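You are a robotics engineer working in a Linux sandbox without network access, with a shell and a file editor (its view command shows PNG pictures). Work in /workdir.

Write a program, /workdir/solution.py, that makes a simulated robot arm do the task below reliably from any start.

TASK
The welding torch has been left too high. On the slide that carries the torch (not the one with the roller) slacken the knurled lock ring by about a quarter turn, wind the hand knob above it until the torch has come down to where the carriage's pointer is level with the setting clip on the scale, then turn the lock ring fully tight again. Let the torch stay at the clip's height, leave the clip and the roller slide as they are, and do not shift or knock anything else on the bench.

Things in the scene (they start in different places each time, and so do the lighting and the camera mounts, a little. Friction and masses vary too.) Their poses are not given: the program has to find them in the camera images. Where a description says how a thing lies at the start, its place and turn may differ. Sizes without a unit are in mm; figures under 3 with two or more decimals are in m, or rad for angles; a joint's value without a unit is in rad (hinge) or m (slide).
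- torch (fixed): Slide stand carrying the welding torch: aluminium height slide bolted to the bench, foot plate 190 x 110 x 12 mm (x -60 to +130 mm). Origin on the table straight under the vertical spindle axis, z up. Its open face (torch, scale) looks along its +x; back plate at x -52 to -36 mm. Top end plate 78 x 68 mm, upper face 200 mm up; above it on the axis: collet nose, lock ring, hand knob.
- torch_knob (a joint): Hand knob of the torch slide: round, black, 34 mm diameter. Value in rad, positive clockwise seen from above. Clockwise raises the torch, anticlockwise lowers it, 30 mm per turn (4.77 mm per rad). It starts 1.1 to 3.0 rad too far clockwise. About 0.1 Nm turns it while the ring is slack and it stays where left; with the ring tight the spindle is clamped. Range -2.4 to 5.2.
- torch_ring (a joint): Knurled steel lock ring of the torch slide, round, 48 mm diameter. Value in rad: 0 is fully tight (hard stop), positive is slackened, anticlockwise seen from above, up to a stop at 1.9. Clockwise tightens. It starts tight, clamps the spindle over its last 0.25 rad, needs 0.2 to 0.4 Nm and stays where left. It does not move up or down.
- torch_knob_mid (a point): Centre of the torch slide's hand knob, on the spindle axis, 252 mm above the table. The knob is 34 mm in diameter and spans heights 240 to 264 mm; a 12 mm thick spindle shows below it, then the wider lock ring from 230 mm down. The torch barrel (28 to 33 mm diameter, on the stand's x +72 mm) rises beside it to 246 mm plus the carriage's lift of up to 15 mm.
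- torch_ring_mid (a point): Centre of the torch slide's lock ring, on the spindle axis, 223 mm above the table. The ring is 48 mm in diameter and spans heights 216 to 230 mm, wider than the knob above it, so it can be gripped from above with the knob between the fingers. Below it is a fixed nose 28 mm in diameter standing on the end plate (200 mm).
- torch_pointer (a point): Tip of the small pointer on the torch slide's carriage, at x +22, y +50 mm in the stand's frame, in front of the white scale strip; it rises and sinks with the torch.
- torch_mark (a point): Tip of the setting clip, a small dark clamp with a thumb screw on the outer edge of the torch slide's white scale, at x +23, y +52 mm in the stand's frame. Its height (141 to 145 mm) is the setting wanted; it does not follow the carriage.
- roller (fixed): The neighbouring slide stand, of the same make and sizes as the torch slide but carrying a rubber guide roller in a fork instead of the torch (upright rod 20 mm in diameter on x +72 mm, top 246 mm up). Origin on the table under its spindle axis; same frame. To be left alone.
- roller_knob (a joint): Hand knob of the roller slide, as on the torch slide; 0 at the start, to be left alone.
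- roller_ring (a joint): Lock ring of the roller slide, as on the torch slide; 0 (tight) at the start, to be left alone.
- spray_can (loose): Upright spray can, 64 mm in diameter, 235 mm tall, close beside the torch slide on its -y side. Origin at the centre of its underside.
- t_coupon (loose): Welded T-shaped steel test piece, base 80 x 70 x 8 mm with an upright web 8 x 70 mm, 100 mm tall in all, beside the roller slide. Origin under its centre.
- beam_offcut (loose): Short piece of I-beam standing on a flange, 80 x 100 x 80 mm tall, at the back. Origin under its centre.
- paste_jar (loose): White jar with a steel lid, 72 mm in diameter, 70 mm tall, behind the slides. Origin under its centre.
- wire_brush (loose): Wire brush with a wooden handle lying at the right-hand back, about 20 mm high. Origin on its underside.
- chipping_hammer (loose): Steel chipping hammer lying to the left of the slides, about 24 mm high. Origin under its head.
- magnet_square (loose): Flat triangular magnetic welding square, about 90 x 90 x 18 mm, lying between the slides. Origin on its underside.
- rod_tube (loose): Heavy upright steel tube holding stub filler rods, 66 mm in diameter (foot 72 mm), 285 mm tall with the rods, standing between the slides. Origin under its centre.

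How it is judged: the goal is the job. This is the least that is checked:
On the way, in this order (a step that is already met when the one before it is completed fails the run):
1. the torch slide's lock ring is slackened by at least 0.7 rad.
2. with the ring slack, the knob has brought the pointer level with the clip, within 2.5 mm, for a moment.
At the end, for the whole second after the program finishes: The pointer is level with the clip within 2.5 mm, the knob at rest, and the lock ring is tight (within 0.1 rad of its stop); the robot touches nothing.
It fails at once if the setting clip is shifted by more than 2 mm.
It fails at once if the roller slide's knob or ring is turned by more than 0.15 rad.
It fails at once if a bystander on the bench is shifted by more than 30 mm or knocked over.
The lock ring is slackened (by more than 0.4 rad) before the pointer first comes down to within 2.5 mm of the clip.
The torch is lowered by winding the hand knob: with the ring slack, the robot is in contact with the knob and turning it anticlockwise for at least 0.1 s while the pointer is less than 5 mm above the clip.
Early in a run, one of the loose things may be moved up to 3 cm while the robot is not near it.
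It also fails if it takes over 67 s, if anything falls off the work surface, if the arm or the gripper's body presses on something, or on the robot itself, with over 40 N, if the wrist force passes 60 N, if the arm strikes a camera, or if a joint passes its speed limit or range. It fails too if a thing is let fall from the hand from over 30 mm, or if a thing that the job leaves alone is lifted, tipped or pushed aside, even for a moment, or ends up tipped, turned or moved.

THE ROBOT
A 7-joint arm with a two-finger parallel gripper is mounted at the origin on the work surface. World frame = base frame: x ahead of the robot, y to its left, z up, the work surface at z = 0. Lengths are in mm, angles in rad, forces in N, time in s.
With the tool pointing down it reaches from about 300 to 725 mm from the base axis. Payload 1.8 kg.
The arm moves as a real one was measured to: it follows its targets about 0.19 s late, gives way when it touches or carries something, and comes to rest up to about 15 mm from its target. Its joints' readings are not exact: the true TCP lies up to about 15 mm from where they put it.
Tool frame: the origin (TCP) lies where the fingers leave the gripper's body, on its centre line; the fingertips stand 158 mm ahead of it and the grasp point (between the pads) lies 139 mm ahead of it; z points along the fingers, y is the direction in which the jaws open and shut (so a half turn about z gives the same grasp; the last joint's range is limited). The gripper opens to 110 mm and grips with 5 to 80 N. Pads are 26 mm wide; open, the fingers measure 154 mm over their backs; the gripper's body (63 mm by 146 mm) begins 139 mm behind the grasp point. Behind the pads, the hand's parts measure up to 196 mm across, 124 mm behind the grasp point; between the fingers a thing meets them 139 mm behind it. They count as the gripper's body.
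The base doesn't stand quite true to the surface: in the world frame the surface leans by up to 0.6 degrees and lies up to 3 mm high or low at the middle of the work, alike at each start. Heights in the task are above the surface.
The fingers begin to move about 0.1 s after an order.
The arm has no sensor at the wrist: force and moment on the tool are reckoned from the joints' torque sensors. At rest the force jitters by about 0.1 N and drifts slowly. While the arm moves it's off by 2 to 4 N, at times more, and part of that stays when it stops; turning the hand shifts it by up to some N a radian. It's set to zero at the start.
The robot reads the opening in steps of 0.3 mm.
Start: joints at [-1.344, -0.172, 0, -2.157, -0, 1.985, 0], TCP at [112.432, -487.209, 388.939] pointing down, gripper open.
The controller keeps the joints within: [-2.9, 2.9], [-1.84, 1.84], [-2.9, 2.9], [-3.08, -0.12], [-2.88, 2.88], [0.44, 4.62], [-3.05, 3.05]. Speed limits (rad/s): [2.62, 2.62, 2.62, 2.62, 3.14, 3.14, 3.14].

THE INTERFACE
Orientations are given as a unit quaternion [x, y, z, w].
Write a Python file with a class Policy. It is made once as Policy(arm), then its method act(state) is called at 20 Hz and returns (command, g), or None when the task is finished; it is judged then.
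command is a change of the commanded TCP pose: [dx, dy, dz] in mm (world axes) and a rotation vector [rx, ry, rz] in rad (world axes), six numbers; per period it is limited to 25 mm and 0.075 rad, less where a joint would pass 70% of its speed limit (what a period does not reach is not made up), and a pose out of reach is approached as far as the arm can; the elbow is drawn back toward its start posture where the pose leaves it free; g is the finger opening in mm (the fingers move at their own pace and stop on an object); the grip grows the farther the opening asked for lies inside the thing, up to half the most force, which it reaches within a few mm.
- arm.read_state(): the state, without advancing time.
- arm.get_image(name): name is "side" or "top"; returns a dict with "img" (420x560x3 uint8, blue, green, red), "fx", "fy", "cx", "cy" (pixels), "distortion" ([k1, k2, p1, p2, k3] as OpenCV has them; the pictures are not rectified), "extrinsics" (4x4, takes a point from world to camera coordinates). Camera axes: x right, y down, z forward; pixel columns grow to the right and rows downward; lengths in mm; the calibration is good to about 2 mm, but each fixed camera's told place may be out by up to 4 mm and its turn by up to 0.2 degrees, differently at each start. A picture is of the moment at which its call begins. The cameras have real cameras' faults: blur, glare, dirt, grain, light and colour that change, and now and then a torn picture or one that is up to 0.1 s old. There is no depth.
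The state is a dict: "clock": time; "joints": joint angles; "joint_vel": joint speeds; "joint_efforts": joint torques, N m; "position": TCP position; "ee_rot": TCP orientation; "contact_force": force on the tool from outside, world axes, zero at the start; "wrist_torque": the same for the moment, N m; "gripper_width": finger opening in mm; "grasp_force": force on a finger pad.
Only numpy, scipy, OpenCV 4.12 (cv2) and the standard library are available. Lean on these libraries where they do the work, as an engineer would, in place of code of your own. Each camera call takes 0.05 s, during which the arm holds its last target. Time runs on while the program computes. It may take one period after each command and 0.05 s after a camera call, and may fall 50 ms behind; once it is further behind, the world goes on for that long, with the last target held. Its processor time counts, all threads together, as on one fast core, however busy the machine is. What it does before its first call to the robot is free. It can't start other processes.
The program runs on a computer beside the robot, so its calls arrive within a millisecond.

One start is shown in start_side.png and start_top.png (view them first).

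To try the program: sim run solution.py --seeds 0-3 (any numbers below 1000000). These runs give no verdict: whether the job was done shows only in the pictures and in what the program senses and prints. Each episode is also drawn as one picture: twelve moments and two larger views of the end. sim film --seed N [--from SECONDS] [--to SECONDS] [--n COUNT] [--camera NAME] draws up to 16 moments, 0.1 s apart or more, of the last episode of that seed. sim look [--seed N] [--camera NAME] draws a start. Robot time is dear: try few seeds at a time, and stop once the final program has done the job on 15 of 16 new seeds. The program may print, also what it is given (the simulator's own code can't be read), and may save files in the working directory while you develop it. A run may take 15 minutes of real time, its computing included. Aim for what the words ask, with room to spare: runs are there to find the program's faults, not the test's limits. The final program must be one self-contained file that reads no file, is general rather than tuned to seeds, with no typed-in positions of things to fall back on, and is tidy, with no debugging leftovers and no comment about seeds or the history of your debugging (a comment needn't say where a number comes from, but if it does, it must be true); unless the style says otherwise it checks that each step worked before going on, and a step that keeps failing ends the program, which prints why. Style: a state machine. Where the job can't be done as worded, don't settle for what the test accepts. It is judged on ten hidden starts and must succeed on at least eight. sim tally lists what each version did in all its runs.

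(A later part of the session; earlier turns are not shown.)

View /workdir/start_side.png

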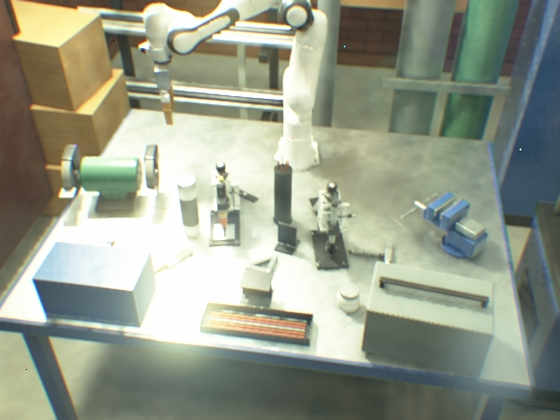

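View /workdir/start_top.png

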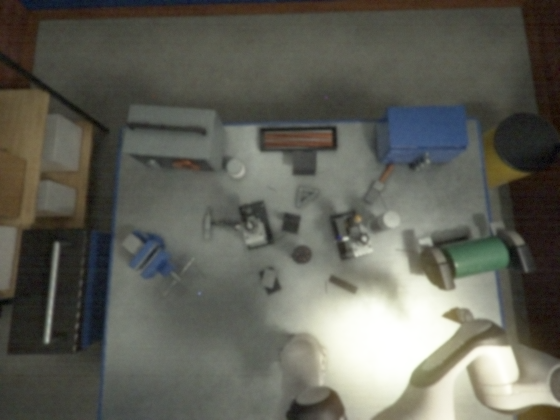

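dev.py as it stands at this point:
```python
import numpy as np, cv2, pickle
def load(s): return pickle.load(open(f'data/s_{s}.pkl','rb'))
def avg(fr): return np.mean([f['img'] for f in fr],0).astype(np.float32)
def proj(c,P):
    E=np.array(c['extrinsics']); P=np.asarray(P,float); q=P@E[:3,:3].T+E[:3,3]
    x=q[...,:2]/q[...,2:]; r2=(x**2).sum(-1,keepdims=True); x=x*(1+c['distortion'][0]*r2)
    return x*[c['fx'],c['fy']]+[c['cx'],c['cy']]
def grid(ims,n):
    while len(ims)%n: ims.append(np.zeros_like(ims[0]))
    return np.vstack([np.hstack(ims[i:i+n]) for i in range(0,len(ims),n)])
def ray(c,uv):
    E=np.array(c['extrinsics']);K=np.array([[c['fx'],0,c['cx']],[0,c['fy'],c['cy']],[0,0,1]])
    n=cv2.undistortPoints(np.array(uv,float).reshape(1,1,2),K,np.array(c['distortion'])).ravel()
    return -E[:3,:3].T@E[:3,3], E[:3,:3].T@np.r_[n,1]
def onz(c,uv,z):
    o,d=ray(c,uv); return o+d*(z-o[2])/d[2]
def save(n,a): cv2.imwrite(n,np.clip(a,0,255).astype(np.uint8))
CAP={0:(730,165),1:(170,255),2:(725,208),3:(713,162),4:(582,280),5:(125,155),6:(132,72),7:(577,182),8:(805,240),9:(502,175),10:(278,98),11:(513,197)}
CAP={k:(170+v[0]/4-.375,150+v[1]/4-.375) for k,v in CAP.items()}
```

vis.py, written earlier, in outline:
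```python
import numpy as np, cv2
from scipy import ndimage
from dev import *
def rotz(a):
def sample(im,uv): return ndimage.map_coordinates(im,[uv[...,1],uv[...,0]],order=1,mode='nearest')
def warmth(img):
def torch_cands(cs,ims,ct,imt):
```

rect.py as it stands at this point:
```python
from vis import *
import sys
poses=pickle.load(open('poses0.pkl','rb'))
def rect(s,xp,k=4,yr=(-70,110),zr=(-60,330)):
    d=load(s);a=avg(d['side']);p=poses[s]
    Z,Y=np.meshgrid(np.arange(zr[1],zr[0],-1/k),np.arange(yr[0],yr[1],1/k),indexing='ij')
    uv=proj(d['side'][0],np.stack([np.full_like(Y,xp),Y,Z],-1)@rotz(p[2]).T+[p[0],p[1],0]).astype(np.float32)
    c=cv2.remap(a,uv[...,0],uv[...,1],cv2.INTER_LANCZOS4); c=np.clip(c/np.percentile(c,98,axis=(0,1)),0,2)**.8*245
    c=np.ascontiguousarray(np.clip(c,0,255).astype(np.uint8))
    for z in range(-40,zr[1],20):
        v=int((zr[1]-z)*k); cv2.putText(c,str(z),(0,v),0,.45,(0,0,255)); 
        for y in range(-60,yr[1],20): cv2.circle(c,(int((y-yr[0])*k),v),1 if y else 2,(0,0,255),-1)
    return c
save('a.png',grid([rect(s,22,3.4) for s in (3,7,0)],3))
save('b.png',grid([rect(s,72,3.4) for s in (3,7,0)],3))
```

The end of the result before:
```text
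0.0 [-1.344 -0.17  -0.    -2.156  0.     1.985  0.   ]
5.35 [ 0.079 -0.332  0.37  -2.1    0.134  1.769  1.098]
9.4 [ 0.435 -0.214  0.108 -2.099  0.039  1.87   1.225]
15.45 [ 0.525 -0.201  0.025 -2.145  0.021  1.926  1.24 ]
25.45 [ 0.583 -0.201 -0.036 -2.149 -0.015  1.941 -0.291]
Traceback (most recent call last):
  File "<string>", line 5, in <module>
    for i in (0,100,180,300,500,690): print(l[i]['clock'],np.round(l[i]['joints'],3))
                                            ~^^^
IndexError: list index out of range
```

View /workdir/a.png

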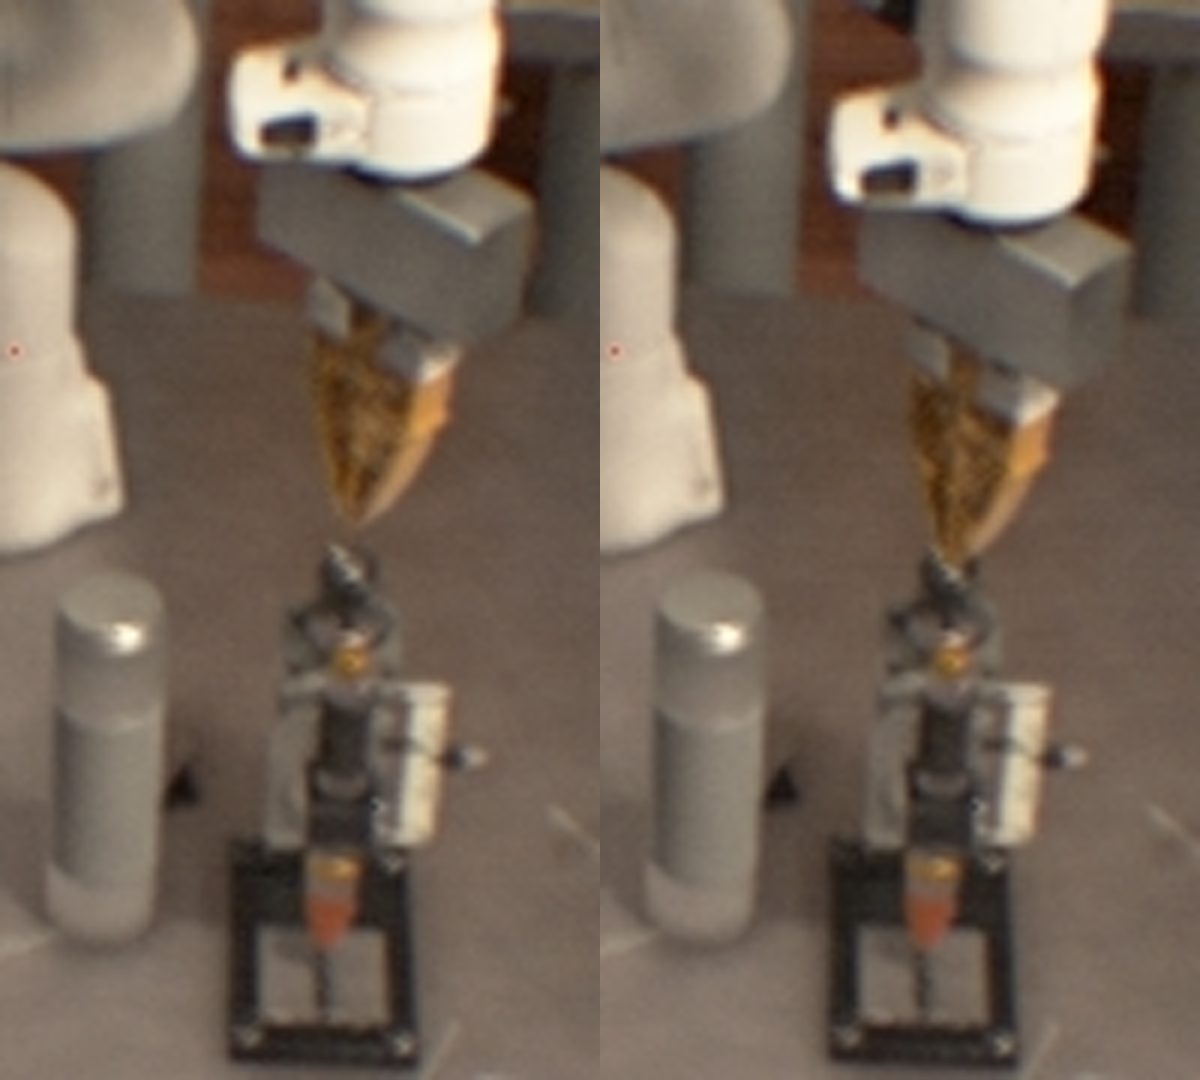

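```bash
cd /workdir; cat > model.py <<'E'
import os
os.environ.setdefault('OMP_NUM_THREADS','1');os.environ.setdefault('OPENBLAS_NUM_THREADS','1')
import numpy as np, cv2, pickle
from scipy import linalg
from dev import proj, load, avg, save, grid
from vis import rotz
cv2.setNumThreads(1)
G0=dict(tpx0=24,tpx1=112,tpy=38,tpz=16,smx0=30,smx1=102,smy=3,boltx0=-48,boltx1=118,bolty=43,boltr=8,boltz=18,
 bpy=34,bpz0=12,bez0=78,bez1=90,tez0=188,cax=18,cay=32,caz0=112,caz1=170,
 scx0=16,scx1=20,scy0=38,scy1=60,scz0=79,scz1=197,pty0=25,ptz=143,pth=1.5,
 clx0=12,clx1=25,cly0=59,cly1=71,clh=5,cfh=1.5,swx=18,swr=5,swy0=74,swy1=84,
 nzr0=7,nzz0=38,nzr1=13,nzz1=58,nzz2=78,inr=14,inz=95,ntr=16.5,ntz=109,
 blx0=48,blx1=102,bly=19,blz0=130,blz1=156,slr=15,slz0=170,slz1=219,baz=235,cpr=9,cpz=246,kcr=9,kcz=265,ary=12,arz0=134,arz1=152,tilt=0,roll=0)
def build(G):
    g=type('g',(),G); F,C,K=0,1,2
    B=lambda r,m,*v:('box',r,m,*v); R=lambda r,m,*v:('round',r,m,*v)
    return [B(F,'foot',-60,130,-55,55,0,12)]+[R(F,'bolt',x,y,g.boltr,g.boltr,12,g.boltz) for x in(g.boltx0,g.boltx1) for y in(-g.bolty,g.bolty)]+[
     B(F,'work',g.tpx0,g.tpx1,-g.tpy,g.tpy,12,g.tpz),B(F,'seam',g.smx0,g.smx1,-g.smy,g.smy,g.tpz,g.tpz+.5),
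     B(F,'alu',-52,-36,-g.bpy,g.bpy,12,g.tez0),B(F,'alu',-52,26,-34,34,g.bez0,g.bez1),
     B(C,'alu',-20,g.cax,-g.cay,g.cay,g.caz0,g.caz1),B(F,'alu',-52,26,-34,34,g.tez0,200),
     R(F,'nose',0,0,14,14,200,216),R(F,'ring',0,0,24,24,216,230),R(F,'knob',0,0,17,17,240,264),R(F,'hub',0,0,g.kcr,g.kcr,264,g.kcz),
     B(F,'scale',g.scx0,g.scx1,g.scy0,g.scy1,g.scz0,g.scz1),B(C,'pointer',21,23,g.pty0,49,g.ptz-g.pth,g.ptz+g.pth),
     B(K,'screw',g.swx-g.swr,g.swx+g.swr,g.swy0,g.swy1,143-g.swr,143+g.swr),
     B(K,'clip',g.clx0,g.clx1,g.cly0,g.cly1,143-g.clh,143+g.clh),B(K,'clip',22,24,53,g.cly0,143-g.cfh,143+g.cfh),
     B(C,'bracket',g.cax,g.blx0,-g.ary,g.ary,g.arz0,g.arz1),
     R(C,'nozzle',72,0,g.nzr0,g.nzr1,g.nzz0,g.nzz1),R(C,'nozzle',72,0,g.nzr1,g.nzr1,g.nzz1,g.nzz2),R(C,'insulator',72,0,g.inr,g.inr,g.nzz2,g.inz),
     R(C,'nut',72,0,g.ntr,g.ntr,g.inz,g.ntz),R(C,'barrel',72,0,14,14,g.ntz,g.blz0),B(C,'block',g.blx0,g.blx1,-g.bly,g.bly,g.blz0,g.blz1),
     R(C,'barrel',72,0,14,14,g.blz1,g.slz0),R(C,'sleeve',72,0,g.slr,g.slr,g.slz0,g.slz1),R(C,'barrel',72,0,14,14,g.slz1,g.baz),R(C,'cap',72,0,g.cpr,g.cpr,g.baz,g.cpz)]
S=3
ANG=np.arange(16)*np.pi/8; CIRC=np.c_[np.cos(ANG),np.sin(ANG)]*1.013
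def verts(sol):
    kind,rider,mat,a,b,c,d,z0,z1=sol
    if kind=='box': lo=hi=np.array([[a,c],[b,c],[b,d],[a,d]],float)
    else: lo,hi=[a,b]+c*CIRC,[a,b]+d*CIRC
    return np.vstack([np.c_[lo,np.full(len(lo),z0)],np.c_[hi,np.full(len(lo),z1)]])
def cover(poly,xs,ys):
    e=np.roll(poly,-1,0)-poly
    n=np.c_[e[:,1],-e[:,0]]/(np.hypot(*e.T)[:,None]+1e-9)
    c=(n*poly).sum(1)
    if (n@poly.mean(0)-c).sum()<0: n,c=-n,-c
    n=n.astype(np.float32);c=(c-.5).astype(np.float32)
    d=(n[:,0,None]*xs-c[:,None])[:,None,:]+(n[:,1,None]*ys)[:,:,None]
    if len(poly)==4:
        d=np.clip(d,0,1); return np.clip(d[0]+d[2]-1,0,1)*np.clip(d[1]+d[3]-1,0,1)
    return np.clip(d.min(0),0,1)
class Fit:
    def __init__(s,cam,img,pose,G,gamma=1.0,chan='Y'):
        s.cam=cam; s.setG(G); s.th=np.array(pose,float); s.gamma=gamma
        uv=s.project(s.th); s.o=np.floor(uv.min(0)).astype(int)-7; s.W,s.H=np.ceil(uv.max(0)).astype(int)+8-s.o
        roi=img[s.o[1]:s.o[1]+s.H,s.o[0]:s.o[0]+s.W]; s.roi=roi
        s.U,s.V=np.meshgrid(np.arange(s.W,dtype=np.float32),np.arange(s.H,dtype=np.float32))
        L=s.render(s.th,True); s.mask=cv2.dilate((L[-1]<.7).astype(np.uint8),cv2.getStructuringElement(2,(9,9)))>0
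        s.y=(roi@np.float32([.114,.587,.299]))[s.mask][:,None] if chan=='Y' else roi[s.mask] if chan=='RGB' else roi[s.mask][:,1:2]
        s.w=np.full(len(s.y),1/15**2); s.extra=1
        L=L[:,s.mask]; u,v=s.U[s.mask],s.V[s.mask]
        area=L.sum(1); src=[];mod=[];sig=[]
        for f in range(len(L)):
            src.append(f);mod.append(np.ones_like(u));sig.append(18 if f<len(L)-1 else 200)
            if f<len(L)-1 and area[f]>15:
                for t in(u,v):
                    m=L[f]@t/area[f]; sd=np.sqrt(L[f]@(t-m)**2/area[f]); src.append(f);mod.append((t-m)/sd);sig.append(6)
        for gu in range(0,s.W+10,10):
            for gv in range(0,s.H+10,10):
                h=np.clip(1-abs(u-gu)/10,0,1)*np.clip(1-abs(v-gv)/10,0,1)
                if h@L[-1]>.5: src.append(len(L)-1);mod.append(h);sig.append(30)
        s.src,s.mod=np.array(src),np.array(mod,np.float32)
        cov=np.diag(np.array(sig,float)**2); mats=np.array(s.mats+['bg'])[s.src]; flat=(s.mod==1).all(1)
        cov+=200.**2*((mats[:,None]==mats)&flat[:,None]&flat)
        s.P=np.linalg.inv(cov)
    def setG(s,G):
        s.G=G; s.sol=build(G); vs=[verts(q) for q in s.sol]; s.vs=np.vstack(vs); s.cut=np.cumsum([0]+[len(v) for v in vs])
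        s.rider=np.repeat([q[1] for q in s.sol],[len(v) for v in vs])
    def project(s,th):
        P=s.vs.copy(); P[:,2]+=np.array([0,th[3],th[4]])[s.rider]
        P=P@rotz(th[2]).T; P=P@cv2.Rodrigues(np.array([s.G['roll'],s.G['tilt'],0.])/300)[0].T
        return proj(s.cam,P+[th[0],th[1],0])
    def render(s,th,full=False):
        uv=(s.project(th)-s.o+.5)*S-.5; H,W=s.H*S,s.W*S
        def blur(n):
            k=np.exp(-.5*((np.arange(n)[:,None]-((np.arange(n*S)+.5)/S-.5))/th[5])**2); k[k<1e-5]=0; return (k/k.sum(1,keepdims=True)).astype(np.float32)
        By,Bx=blur(s.H),blur(s.W); T=np.ones((H,W),np.float32); out=[];s.mats=[]
        E=s.cam['extrinsics']; eye=rotz(-th[2])@(-E[:3,:3].T@E[:3,3]-[th[0],th[1],0])
        for i in range(len(s.sol)-1,-1,-1):
            p=uv[s.cut[i]:s.cut[i+1]]; q=s.sol[i]
            x0,y0=np.clip(p.min(0).astype(int)-1,0,[W-1,H-1]); x1,y1=np.clip(p.max(0).astype(int)+3,[x0+1,y0+1],[W,H])
            xs,ys=np.arange(x0,x1,dtype=np.float32),np.arange(y0,y1,dtype=np.float32)
            if q[0]=='box':
                fs=[cover(p[4:],xs,ys),cover(p[[1,2,6,5]],xs,ys)]
                fs.append(cover(p[[2,3,7,6]],xs,ys) if eye[1]>q[6] else cover(p[[0,1,5,4]],xs,ys) if eye[1]<q[5] else 0*fs[0])
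            else:
                top=cover(p[16:],xs,ys); fs=[top,np.clip(cover(cv2.convexHull(p.astype(np.float32))[:,0].astype(float),xs,ys)-top,0,1)]
            t=T[y0:y1,x0:x1]; fs=np.array(fs); tot=fs.sum(0); fs*=t/np.maximum(tot,1)
            out.extend(By[:,y0:y1]@fs@Bx[:,x0:x1].T); t*=np.clip(1-tot,0,1); s.mats+=[q[2]]*len(fs)
        out.append(By@T@Bx.T); out=np.array(out)
        return out if full else out[:,s.mask]
    def lin(s,geo=()):
        L=s.render(s.th); A=L[s.src]*s.mod
        g=s.gamma; y=255*(s.y/255)**g; dy=g*(np.maximum(s.y.mean(1),25)/255)**(g-1)
        w=(s.w*s.extra/dy**2).astype(np.float32)
        Aw=A*w; N=linalg.cho_factor(Aw@A.T+s.P); c=linalg.cho_solve(N,Aw@y).astype(np.float32)
        pred=A.T@c; r=y-pred; s.r=r/dy[:,None]; s.pred=255*(np.maximum(pred,0)/255)**(1/g); s.c=c
        paint=np.zeros(L.shape+(c.shape[1],),np.float32)
        for k,f in enumerate(s.src): paint[f]+=s.mod[k][:,None]*c[k]
        J=[]
        for k,h in enumerate([.3,.3,.004,.3,.3,.03]):
            t=s.th.copy();t[k]+=h; J.append(np.einsum('fp,fpc->pc',s.render(t)-L,paint)/h)
        G=s.G
        for k in geo:
            s.setG({**G,k:G[k]+.3}); J.append(np.einsum('fp,fpc->pc',s.render(s.th)-L,paint)/.3)
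        s.setG(G); J=np.array(J,float); H=0;b=0
        for ch in range(c.shape[1]):
            j=J[...,ch]; X=Aw@j.T; H=H+(j*w)@j.T-X.T@linalg.cho_solve(N,X); b=b+(j*w)@r[:,ch]
        s.cost=np.mean(np.log(s.r**2+4))
        return H/c.shape[1],b/c.shape[1]
    def reweight(s,floor=3.):
        m=s.mask.astype(np.float32); e=np.zeros_like(m); e[s.mask]=(s.r**2).mean(1)
        s.w=1/(floor**2+(cv2.GaussianBlur(e,(0,0),1.3)/(cv2.GaussianBlur(m,(0,0),1.3)+1e-6))[s.mask])
    def prior(s,H,b):
        H=H.copy();b=b.copy()
        for k,m,sd in((3,9,8.),(4,0,1.5),(5,.8,.2)): H[k,k]+=1/sd**2;b[k]+=(m-s.th[k])/sd**2
        return H,b
    def solve(s,n=10):
        for i in range(n):
            H,b=s.prior(*s.lin()); s.cov=np.linalg.inv(H); d=s.cov@b
            s.th+=np.clip(d*1.3,-np.array([3,3,.04,3,1.5,.1]),[3,3,.04,3,1.5,.1]); s.reweight()
        return s.th
    def show(s,k=7):
        a=np.zeros((s.H,s.W),np.float32);b=a.copy();c=a+128
        sc=230/np.percentile(s.y,98); a[s.mask]=s.y.mean(1)*sc;b[s.mask]=s.pred.mean(1)*sc;c[s.mask]=128+s.r.mean(1)*sc*2.5
        im=np.zeros((118,84*3),np.float32)
        for i,x in enumerate((a,b,c)): x=x[:118,:84]; im[:x.shape[0],i*84:i*84+x.shape[1]]=x
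        return cv2.resize(im,None,fx=k,fy=k,interpolation=cv2.INTER_CUBIC)
E
cat > t1.py <<'E'
from model import *
import time
poses=pickle.load(open('poses0.pkl','rb'));ims=[]
for s in range(12):
    d=load(s);t=time.time();f=Fit(d['side'][0],avg(d['side']),[*poses[s],10,0,.8],G0);f.solve(12)
    print(s,np.round(f.th,2),np.round(np.sqrt(np.diag(f.cov)),2),round(f.cost,2),round(time.time()-t,2),f.mod.shape)
    if s in(0,3,9,5): ims.append(f.show(4))
save('a.png',grid(ims,2))
E
python3 t1.py
```

View /workdir/a.png

```text
0 [425.48 277.07  -0.43  11.01   2.18   0.99] [0.13 0.1  0.   0.18 0.38 0.01] 3.41 0.77 (199, 3648)
1 [ 5.6564e+02 -1.5822e+02 -3.1000e-01  7.5400e+00  5.2000e-01  1.0400e+00] [0.13 0.13 0.   0.26 0.46 0.02] 2.98 0.82 (211, 4021)
2 [ 4.5575e+02  2.9008e+02 -3.6000e-01  1.1160e+01 -1.2600e+00  8.9000e-01] [0.14 0.11 0.   0.24 0.39 0.01] 3.23 0.76 (196, 3591)
3 [4.1749e+02 2.5772e+02 8.0000e-02 1.0560e+01 4.7800e+00 9.0000e-01] [0.18 0.09 0.   0.28 0.36 0.01] 2.81 0.69 (185, 3461)
4 [ 6.1517e+02  1.7323e+02 -3.6000e-01  1.3930e+01 -4.0000e-02  9.2000e-01] [0.11 0.09 0.   0.27 0.33 0.02] 3.25 0.82 (209, 4033)
5 [ 4.2966e+02 -2.2025e+02 -1.8000e-01  1.1660e+01  6.7000e-01  9.6000e-01] [0.12 0.11 0.   0.19 0.42 0.01] 3.58 0.74 (191, 3519)
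6 [ 3.9236e+02 -2.4336e+02  2.5000e-01  1.3810e+01 -3.1000e-01  1.0200e+00] [0.2  0.09 0.   0.26 0.47 0.01] 2.74 0.66 (185, 3278)
7 [ 4.6671e+02  1.4041e+02  2.0000e-02  1.0170e+01 -9.8000e-01  8.2000e-01] [0.14 0.06 0.   0.3  0.49 0.01] 3.54 0.72 (187, 3505)
8 [ 5.1059e+02  3.2808e+02 -5.0000e-02  1.4730e+01 -1.1600e+00  1.0200e+00] [0.19 0.08 0.   0.26 0.31 0.02] 3.13 0.67 (190, 3616)
9 [ 4.620e+02  8.544e+01  7.000e-02  1.099e+01 -3.010e+00  9.000e-01] [0.18 0.07 0.   0.27 0.4  0.01] 3.41 0.69 (184, 3443)
10 [ 4.3046e+02 -1.5204e+02  1.3000e-01  1.2430e+01 -1.7200e+00  1.0100e+00] [0.29 0.13 0.   0.32 0.57 0.02] 2.32 0.66 (178, 3321)
11 [ 4.8704e+02  9.2350e+01 -4.1000e-01  9.7400e+00  6.3000e-01  8.8000e-01] [0.1  0.08 0.   0.23 0.45 0.01] 3.31 0.75 (200, 3765)
```

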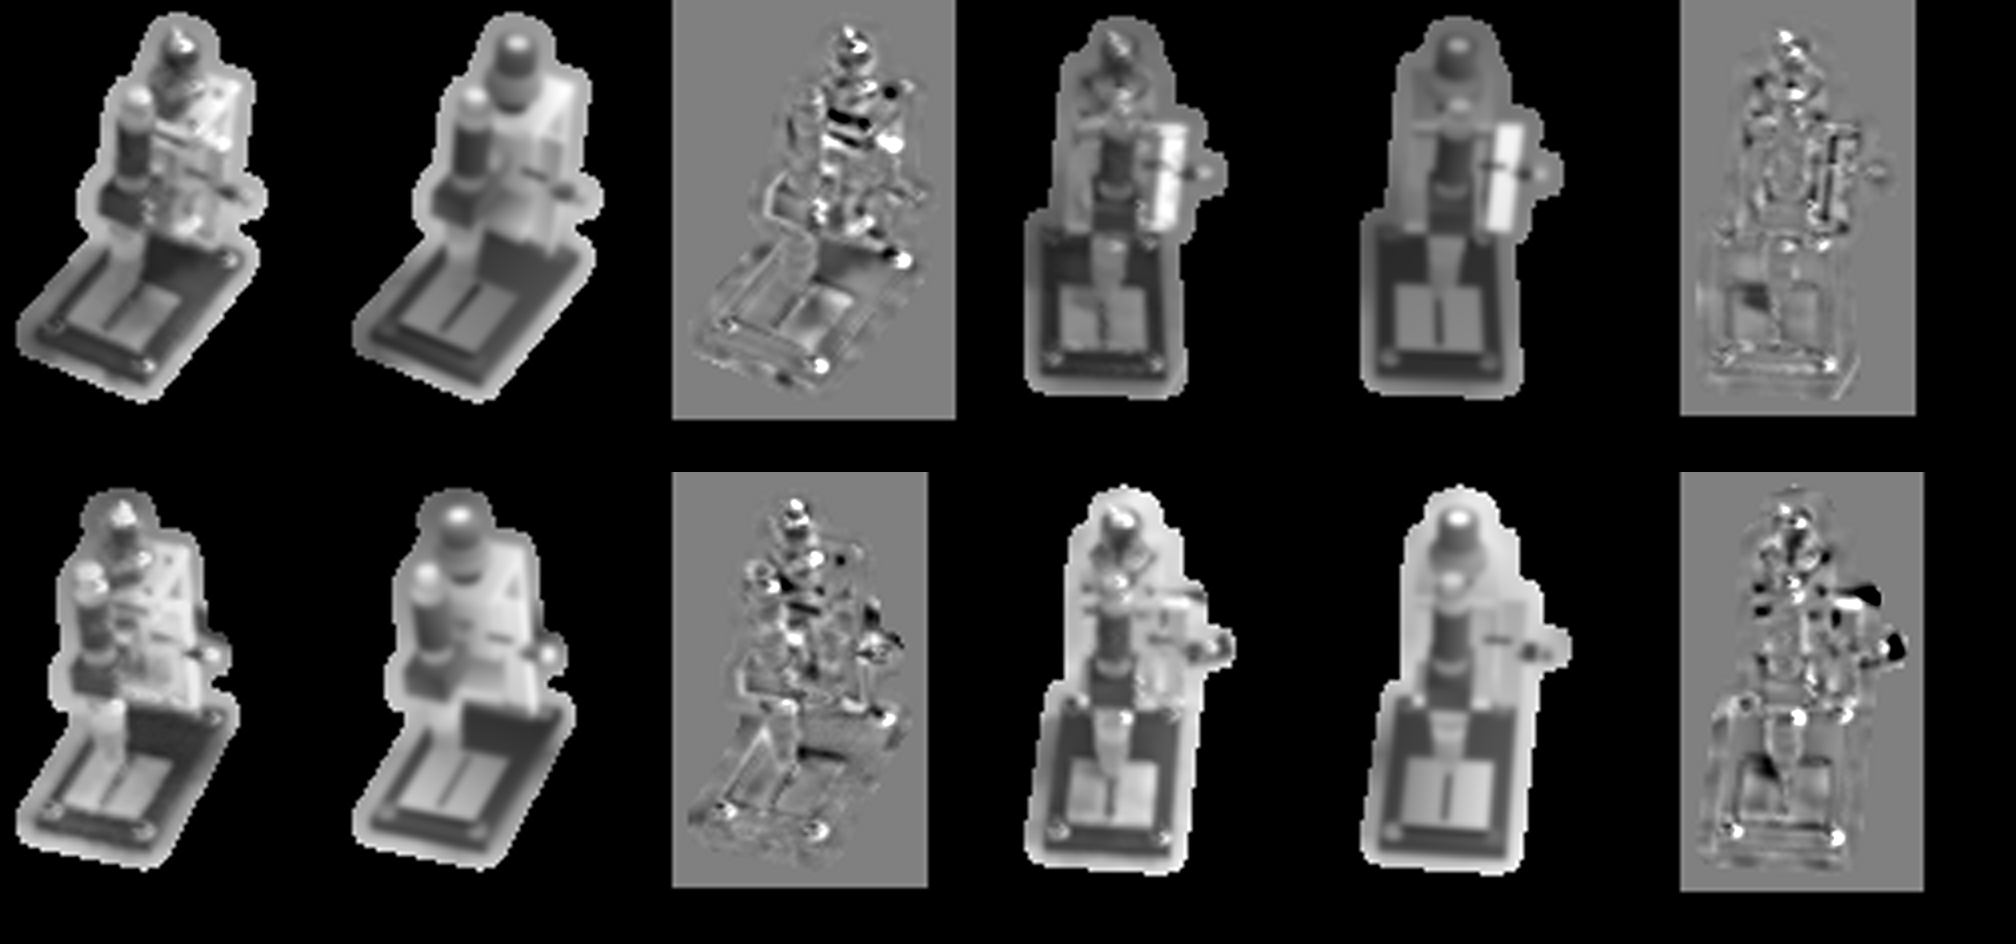

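```bash
cd /workdir; cat > geo.py <<'E'
from model import *
import multiprocessing as mp, sys
np.set_printoptions(precision=2,suppress=True,linewidth=200)
def step(a):
    f,G,keys=a; f.setG(G); f.solve(2); H,b=f.prior(*f.lin(keys)); return f,H,b
def joint(fits,G,keys,n,sd=3.):
    G=dict(G);Gi=dict(G)
    with mp.Pool(4) as p:
        for it in range(n):
            res=p.map(step,[(f,G,keys) for f in fits]); fits=[r[0] for r in res]
            HH=np.eye(len(keys))/sd**2*9; bb=np.array([Gi[k]-G[k] for k in keys])/sd**2*9
            for f,H,b in res:
                X=np.linalg.solve(H[:6,:6],H[:6,6:]); HH+=H[6:,6:]-H[6:,:6]@X; bb+=b[6:]-X.T@b[:6]
            d=np.clip(np.linalg.solve(HH,bb)*1.3,-1.5,1.5)
            for k,v in zip(keys,d): G[k]+=v
            print(it,np.mean([f.cost for f in fits]).round(4),np.abs(d).max().round(2),flush=True)
    return fits,G
if __name__=='__main__':
    poses=pickle.load(open('poses0.pkl','rb'))
    keys=[k for k in G0 if k not in('bpz0','cpz')]
    for gamma,chan in((1,'Y'),(2.2,'Y'),(2.2,'RGB')):
        fits=[]
        for s in range(12):
            d=load(s);f=Fit(d['side'][0],avg(d['side']),[*poses[s],10,0,.9],G0,gamma,chan);f.solve(5);fits.append(f)
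        fits,G=joint(fits,G0,keys,10)
        print(gamma,chan,{k:round(float(v),1) for k,v in G.items()})
        print(np.array([f.th[3:] for f in fits]).T)
        pickle.dump((G,[f.th for f in fits]),open(f'G_{gamma}_{chan}.pkl','wb'))
        save(f'r_{gamma}_{chan}.png',grid([fits[s].show(4) for s in(0,3,9,5,1,6)],2))
E
time python3 geo.py
```

```text
0 3.1465 1.5
1 3.0804 1.5
2 3.0448 1.5
3 3.0139 1.5
4 2.9955 1.47
5 2.9878 1.29
6 2.9868 0.74
7 2.9859 0.8
8 2.9855 1.07
9 2.9852 0.42
1 Y {'tpx0': 31.5, 'tpx1': 112.9, 'tpy': 37.2, 'tpz': 20.5, 'smx0': 32.9, 'smx1': 104.2, 'smy': 4.7, 'boltx0': -46.0, 'boltx1': 117.0, 'bolty': 45.2, 'boltr': 8.6, 'boltz': 17.9, 'bpy': 32.0, 'bpz0': 12.0, 'bez0': 78.0, 'bez1': 93.1, 'tez0': 189.3, 'cax': 19.4, 'cay': 31.3, 'caz0': 115.7, 'caz1': 164.7, 'scx0': 12.4, 'scx1': 24.6, 'scy0': 40.6, 'scy1': 59.4, 'scz0': 80.6, 'scz1': 193.1, 'pty0': 23.7, 'ptz': 142.6, 'pth': 2.5, 'clx0': 15.6, 'clx1': 23.7, 'cly0': 59.9, 'cly1': 71.7, 'clh': 4.7, 'cfh': 1.5, 'swx': 19.4, 'swr': 3.8, 'swy0': 74.7, 'swy1': 85.6, 'nzr0': 7.4, 'nzz0': 35.6, 'nzr1': 14.4, 'nzz1': 59.3, 'nzz2': 79.3, 'inr': 14.8, 'inz': 95.1, 'ntr': 15.7, 'ntz': 110.3, 'blx0': 51.4, 'blx1': 94.1, 'bly': 19.0, 'blz0': 125.7, 'blz1': 151.9, 'slr': 14.5, 'slz0': 167.7, 'slz1': 218.4, 'baz': 233.2, 'cpr': 10.0, 'cpz': 246.0, 'kcr': 8.5, 'kcz': 266.6, 'ary': 15.2, 'arz0': 130.2, 'arz1': 156.3, 'tilt': -0.2, 'roll': 2.4}
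[[11.18  9.83 12.97 12.39 14.06 13.43 13.98 10.11 13.63 11.56 11.72 10.63]
 [ 3.08  2.15  2.6   3.09 -0.76  2.43  2.45  0.98  1.34  0.24 -0.92  0.89]
 [ 0.89  0.9   0.83  0.82  0.81  0.87  0.97  0.8   0.91  0.86  0.88  0.74]]
0 3.1707 1.5
1 3.0554 1.5
2 3.0147 1.5
3 2.9916 1.5
4 2.9734 1.5
5 2.9628 0.87
6 2.9609 0.54
7 2.9599 0.48
8 2.9592 0.55
9 2.9587 0.38
2.2 Y {'tpx0': 32.1, 'tpx1': 110.6, 'tpy': 36.4, 'tpz': 20.1, 'smx0': 33.5, 'smx1': 104.1, 'smy': 5.5, 'boltx0': -45.6, 'boltx1': 115.8, 'bolty': 44.9, 'boltr': 8.1, 'boltz': 18.7, 'bpy': 32.2, 'bpz0': 12.0, 'bez0': 79.6, 'bez1': 91.9, 'tez0': 184.7, 'cax': 18.4, 'cay': 31.4, 'caz0': 115.7, 'caz1': 165.3, 'scx0': 11.6, 'scx1': 23.5, 'scy0': 40.6, 'scy1': 59.3, 'scz0': 80.8, 'scz1': 192.5, 'pty0': 23.7, 'ptz': 142.3, 'pth': 3.7, 'clx0': 14.7, 'clx1': 23.2, 'cly0': 59.2, 'cly1': 72.5, 'clh': 5.7, 'cfh': 2.2, 'swx': 18.7, 'swr': 3.8, 'swy0': 75.2, 'swy1': 85.8, 'nzr0': 7.7, 'nzz0': 35.5, 'nzr1': 13.8, 'nzz1': 59.5, 'nzz2': 78.3, 'inr': 13.6, 'inz': 93.4, 'ntr': 15.3, 'ntz': 110.8, 'blx0': 51.4, 'blx1': 94.3, 'bly': 19.8, 'blz0': 124.6, 'blz1': 152.3, 'slr': 15.3, 'slz0': 167.8, 'slz1': 218.8, 'baz': 233.5, 'cpr': 9.6, 'cpz': 246.0, 'kcr': 7.4, 'kcz': 267.0, 'ary': 15.2, 'arz0': 129.9, 'arz1': 157.2, 'tilt': 0.7, 'roll': 2.2}
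[[11.52  9.73 13.86 12.8  14.13 14.32 14.41 10.74 14.42 12.52 12.12 11.8 ]
 [ 2.83  1.25  2.83  2.68 -0.3   2.82  2.41  1.47  1.8  -0.42 -1.55  2.06]
 [ 0.87  0.83  0.82  0.8   0.79  0.84  0.84  0.77  0.85  0.83  0.87  0.77]]
0 3.1746 1.5
1 3.069 1.5
2 3.0324 1.5
3 3.0107 1.5
4 2.9933 1.5
5 2.9824 1.18
6 2.9794 1.22
7 2.9777 0.91
8 2.9774 0.46
9 2.9767 0.57
2.2 RGB {'tpx0': 32.1, 'tpx1': 110.7, 'tpy': 36.4, 'tpz': 20.1, 'smx0': 33.5, 'smx1': 104.2, 'smy': 5.6, 'boltx0': -45.7, 'boltx1': 116.1, 'bolty': 44.9, 'boltr': 8.0, 'boltz': 18.8, 'bpy': 32.1, 'bpz0': 12.0, 'bez0': 79.6, 'bez1': 91.4, 'tez0': 188.9, 'cax': 18.5, 'cay': 31.3, 'caz0': 115.8, 'caz1': 164.0, 'scx0': 11.7, 'scx1': 23.6, 'scy0': 40.4, 'scy1': 59.3, 'scz0': 80.8, 'scz1': 192.5, 'pty0': 23.5, 'ptz': 142.6, 'pth': 3.6, 'clx0': 14.8, 'clx1': 23.3, 'cly0': 59.2, 'cly1': 72.5, 'clh': 5.8, 'cfh': 2.3, 'swx': 19.0, 'swr': 3.8, 'swy0': 75.2, 'swy1': 85.9, 'nzr0': 8.0, 'nzz0': 36.2, 'nzr1': 13.4, 'nzz1': 58.7, 'nzz2': 78.9, 'inr': 13.8, 'inz': 93.2, 'ntr': 15.3, 'ntz': 109.4, 'blx0': 51.3, 'blx1': 94.2, 'bly': 19.8, 'blz0': 124.6, 'blz1': 152.3, 'slr': 15.3, 'slz0': 167.7, 'slz1': 219.0, 'baz': 233.8, 'cpr': 9.6, 'cpz': 246.0, 'kcr': 7.6, 'kcz': 266.7, 'ary': 15.5, 'arz0': 130.1, 'arz1': 156.8, 'tilt': 0.3, 'roll': 2.2}
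[[11.26  9.63 13.17 12.56 13.78 14.04 13.99 10.75 14.32 11.99 11.96 11.51]
 [ 2.66  1.23  2.56  2.71 -0.32  2.71  1.92  1.36  1.73 -0.52 -1.68  2.  ]
 [ 0.9   0.86  0.85  0.84  0.81  0.87  0.89  0.78  0.9   0.85  0.88  0.77]]

real	1m42.712s
user	5m48.501s
sys	0m3.187s
```

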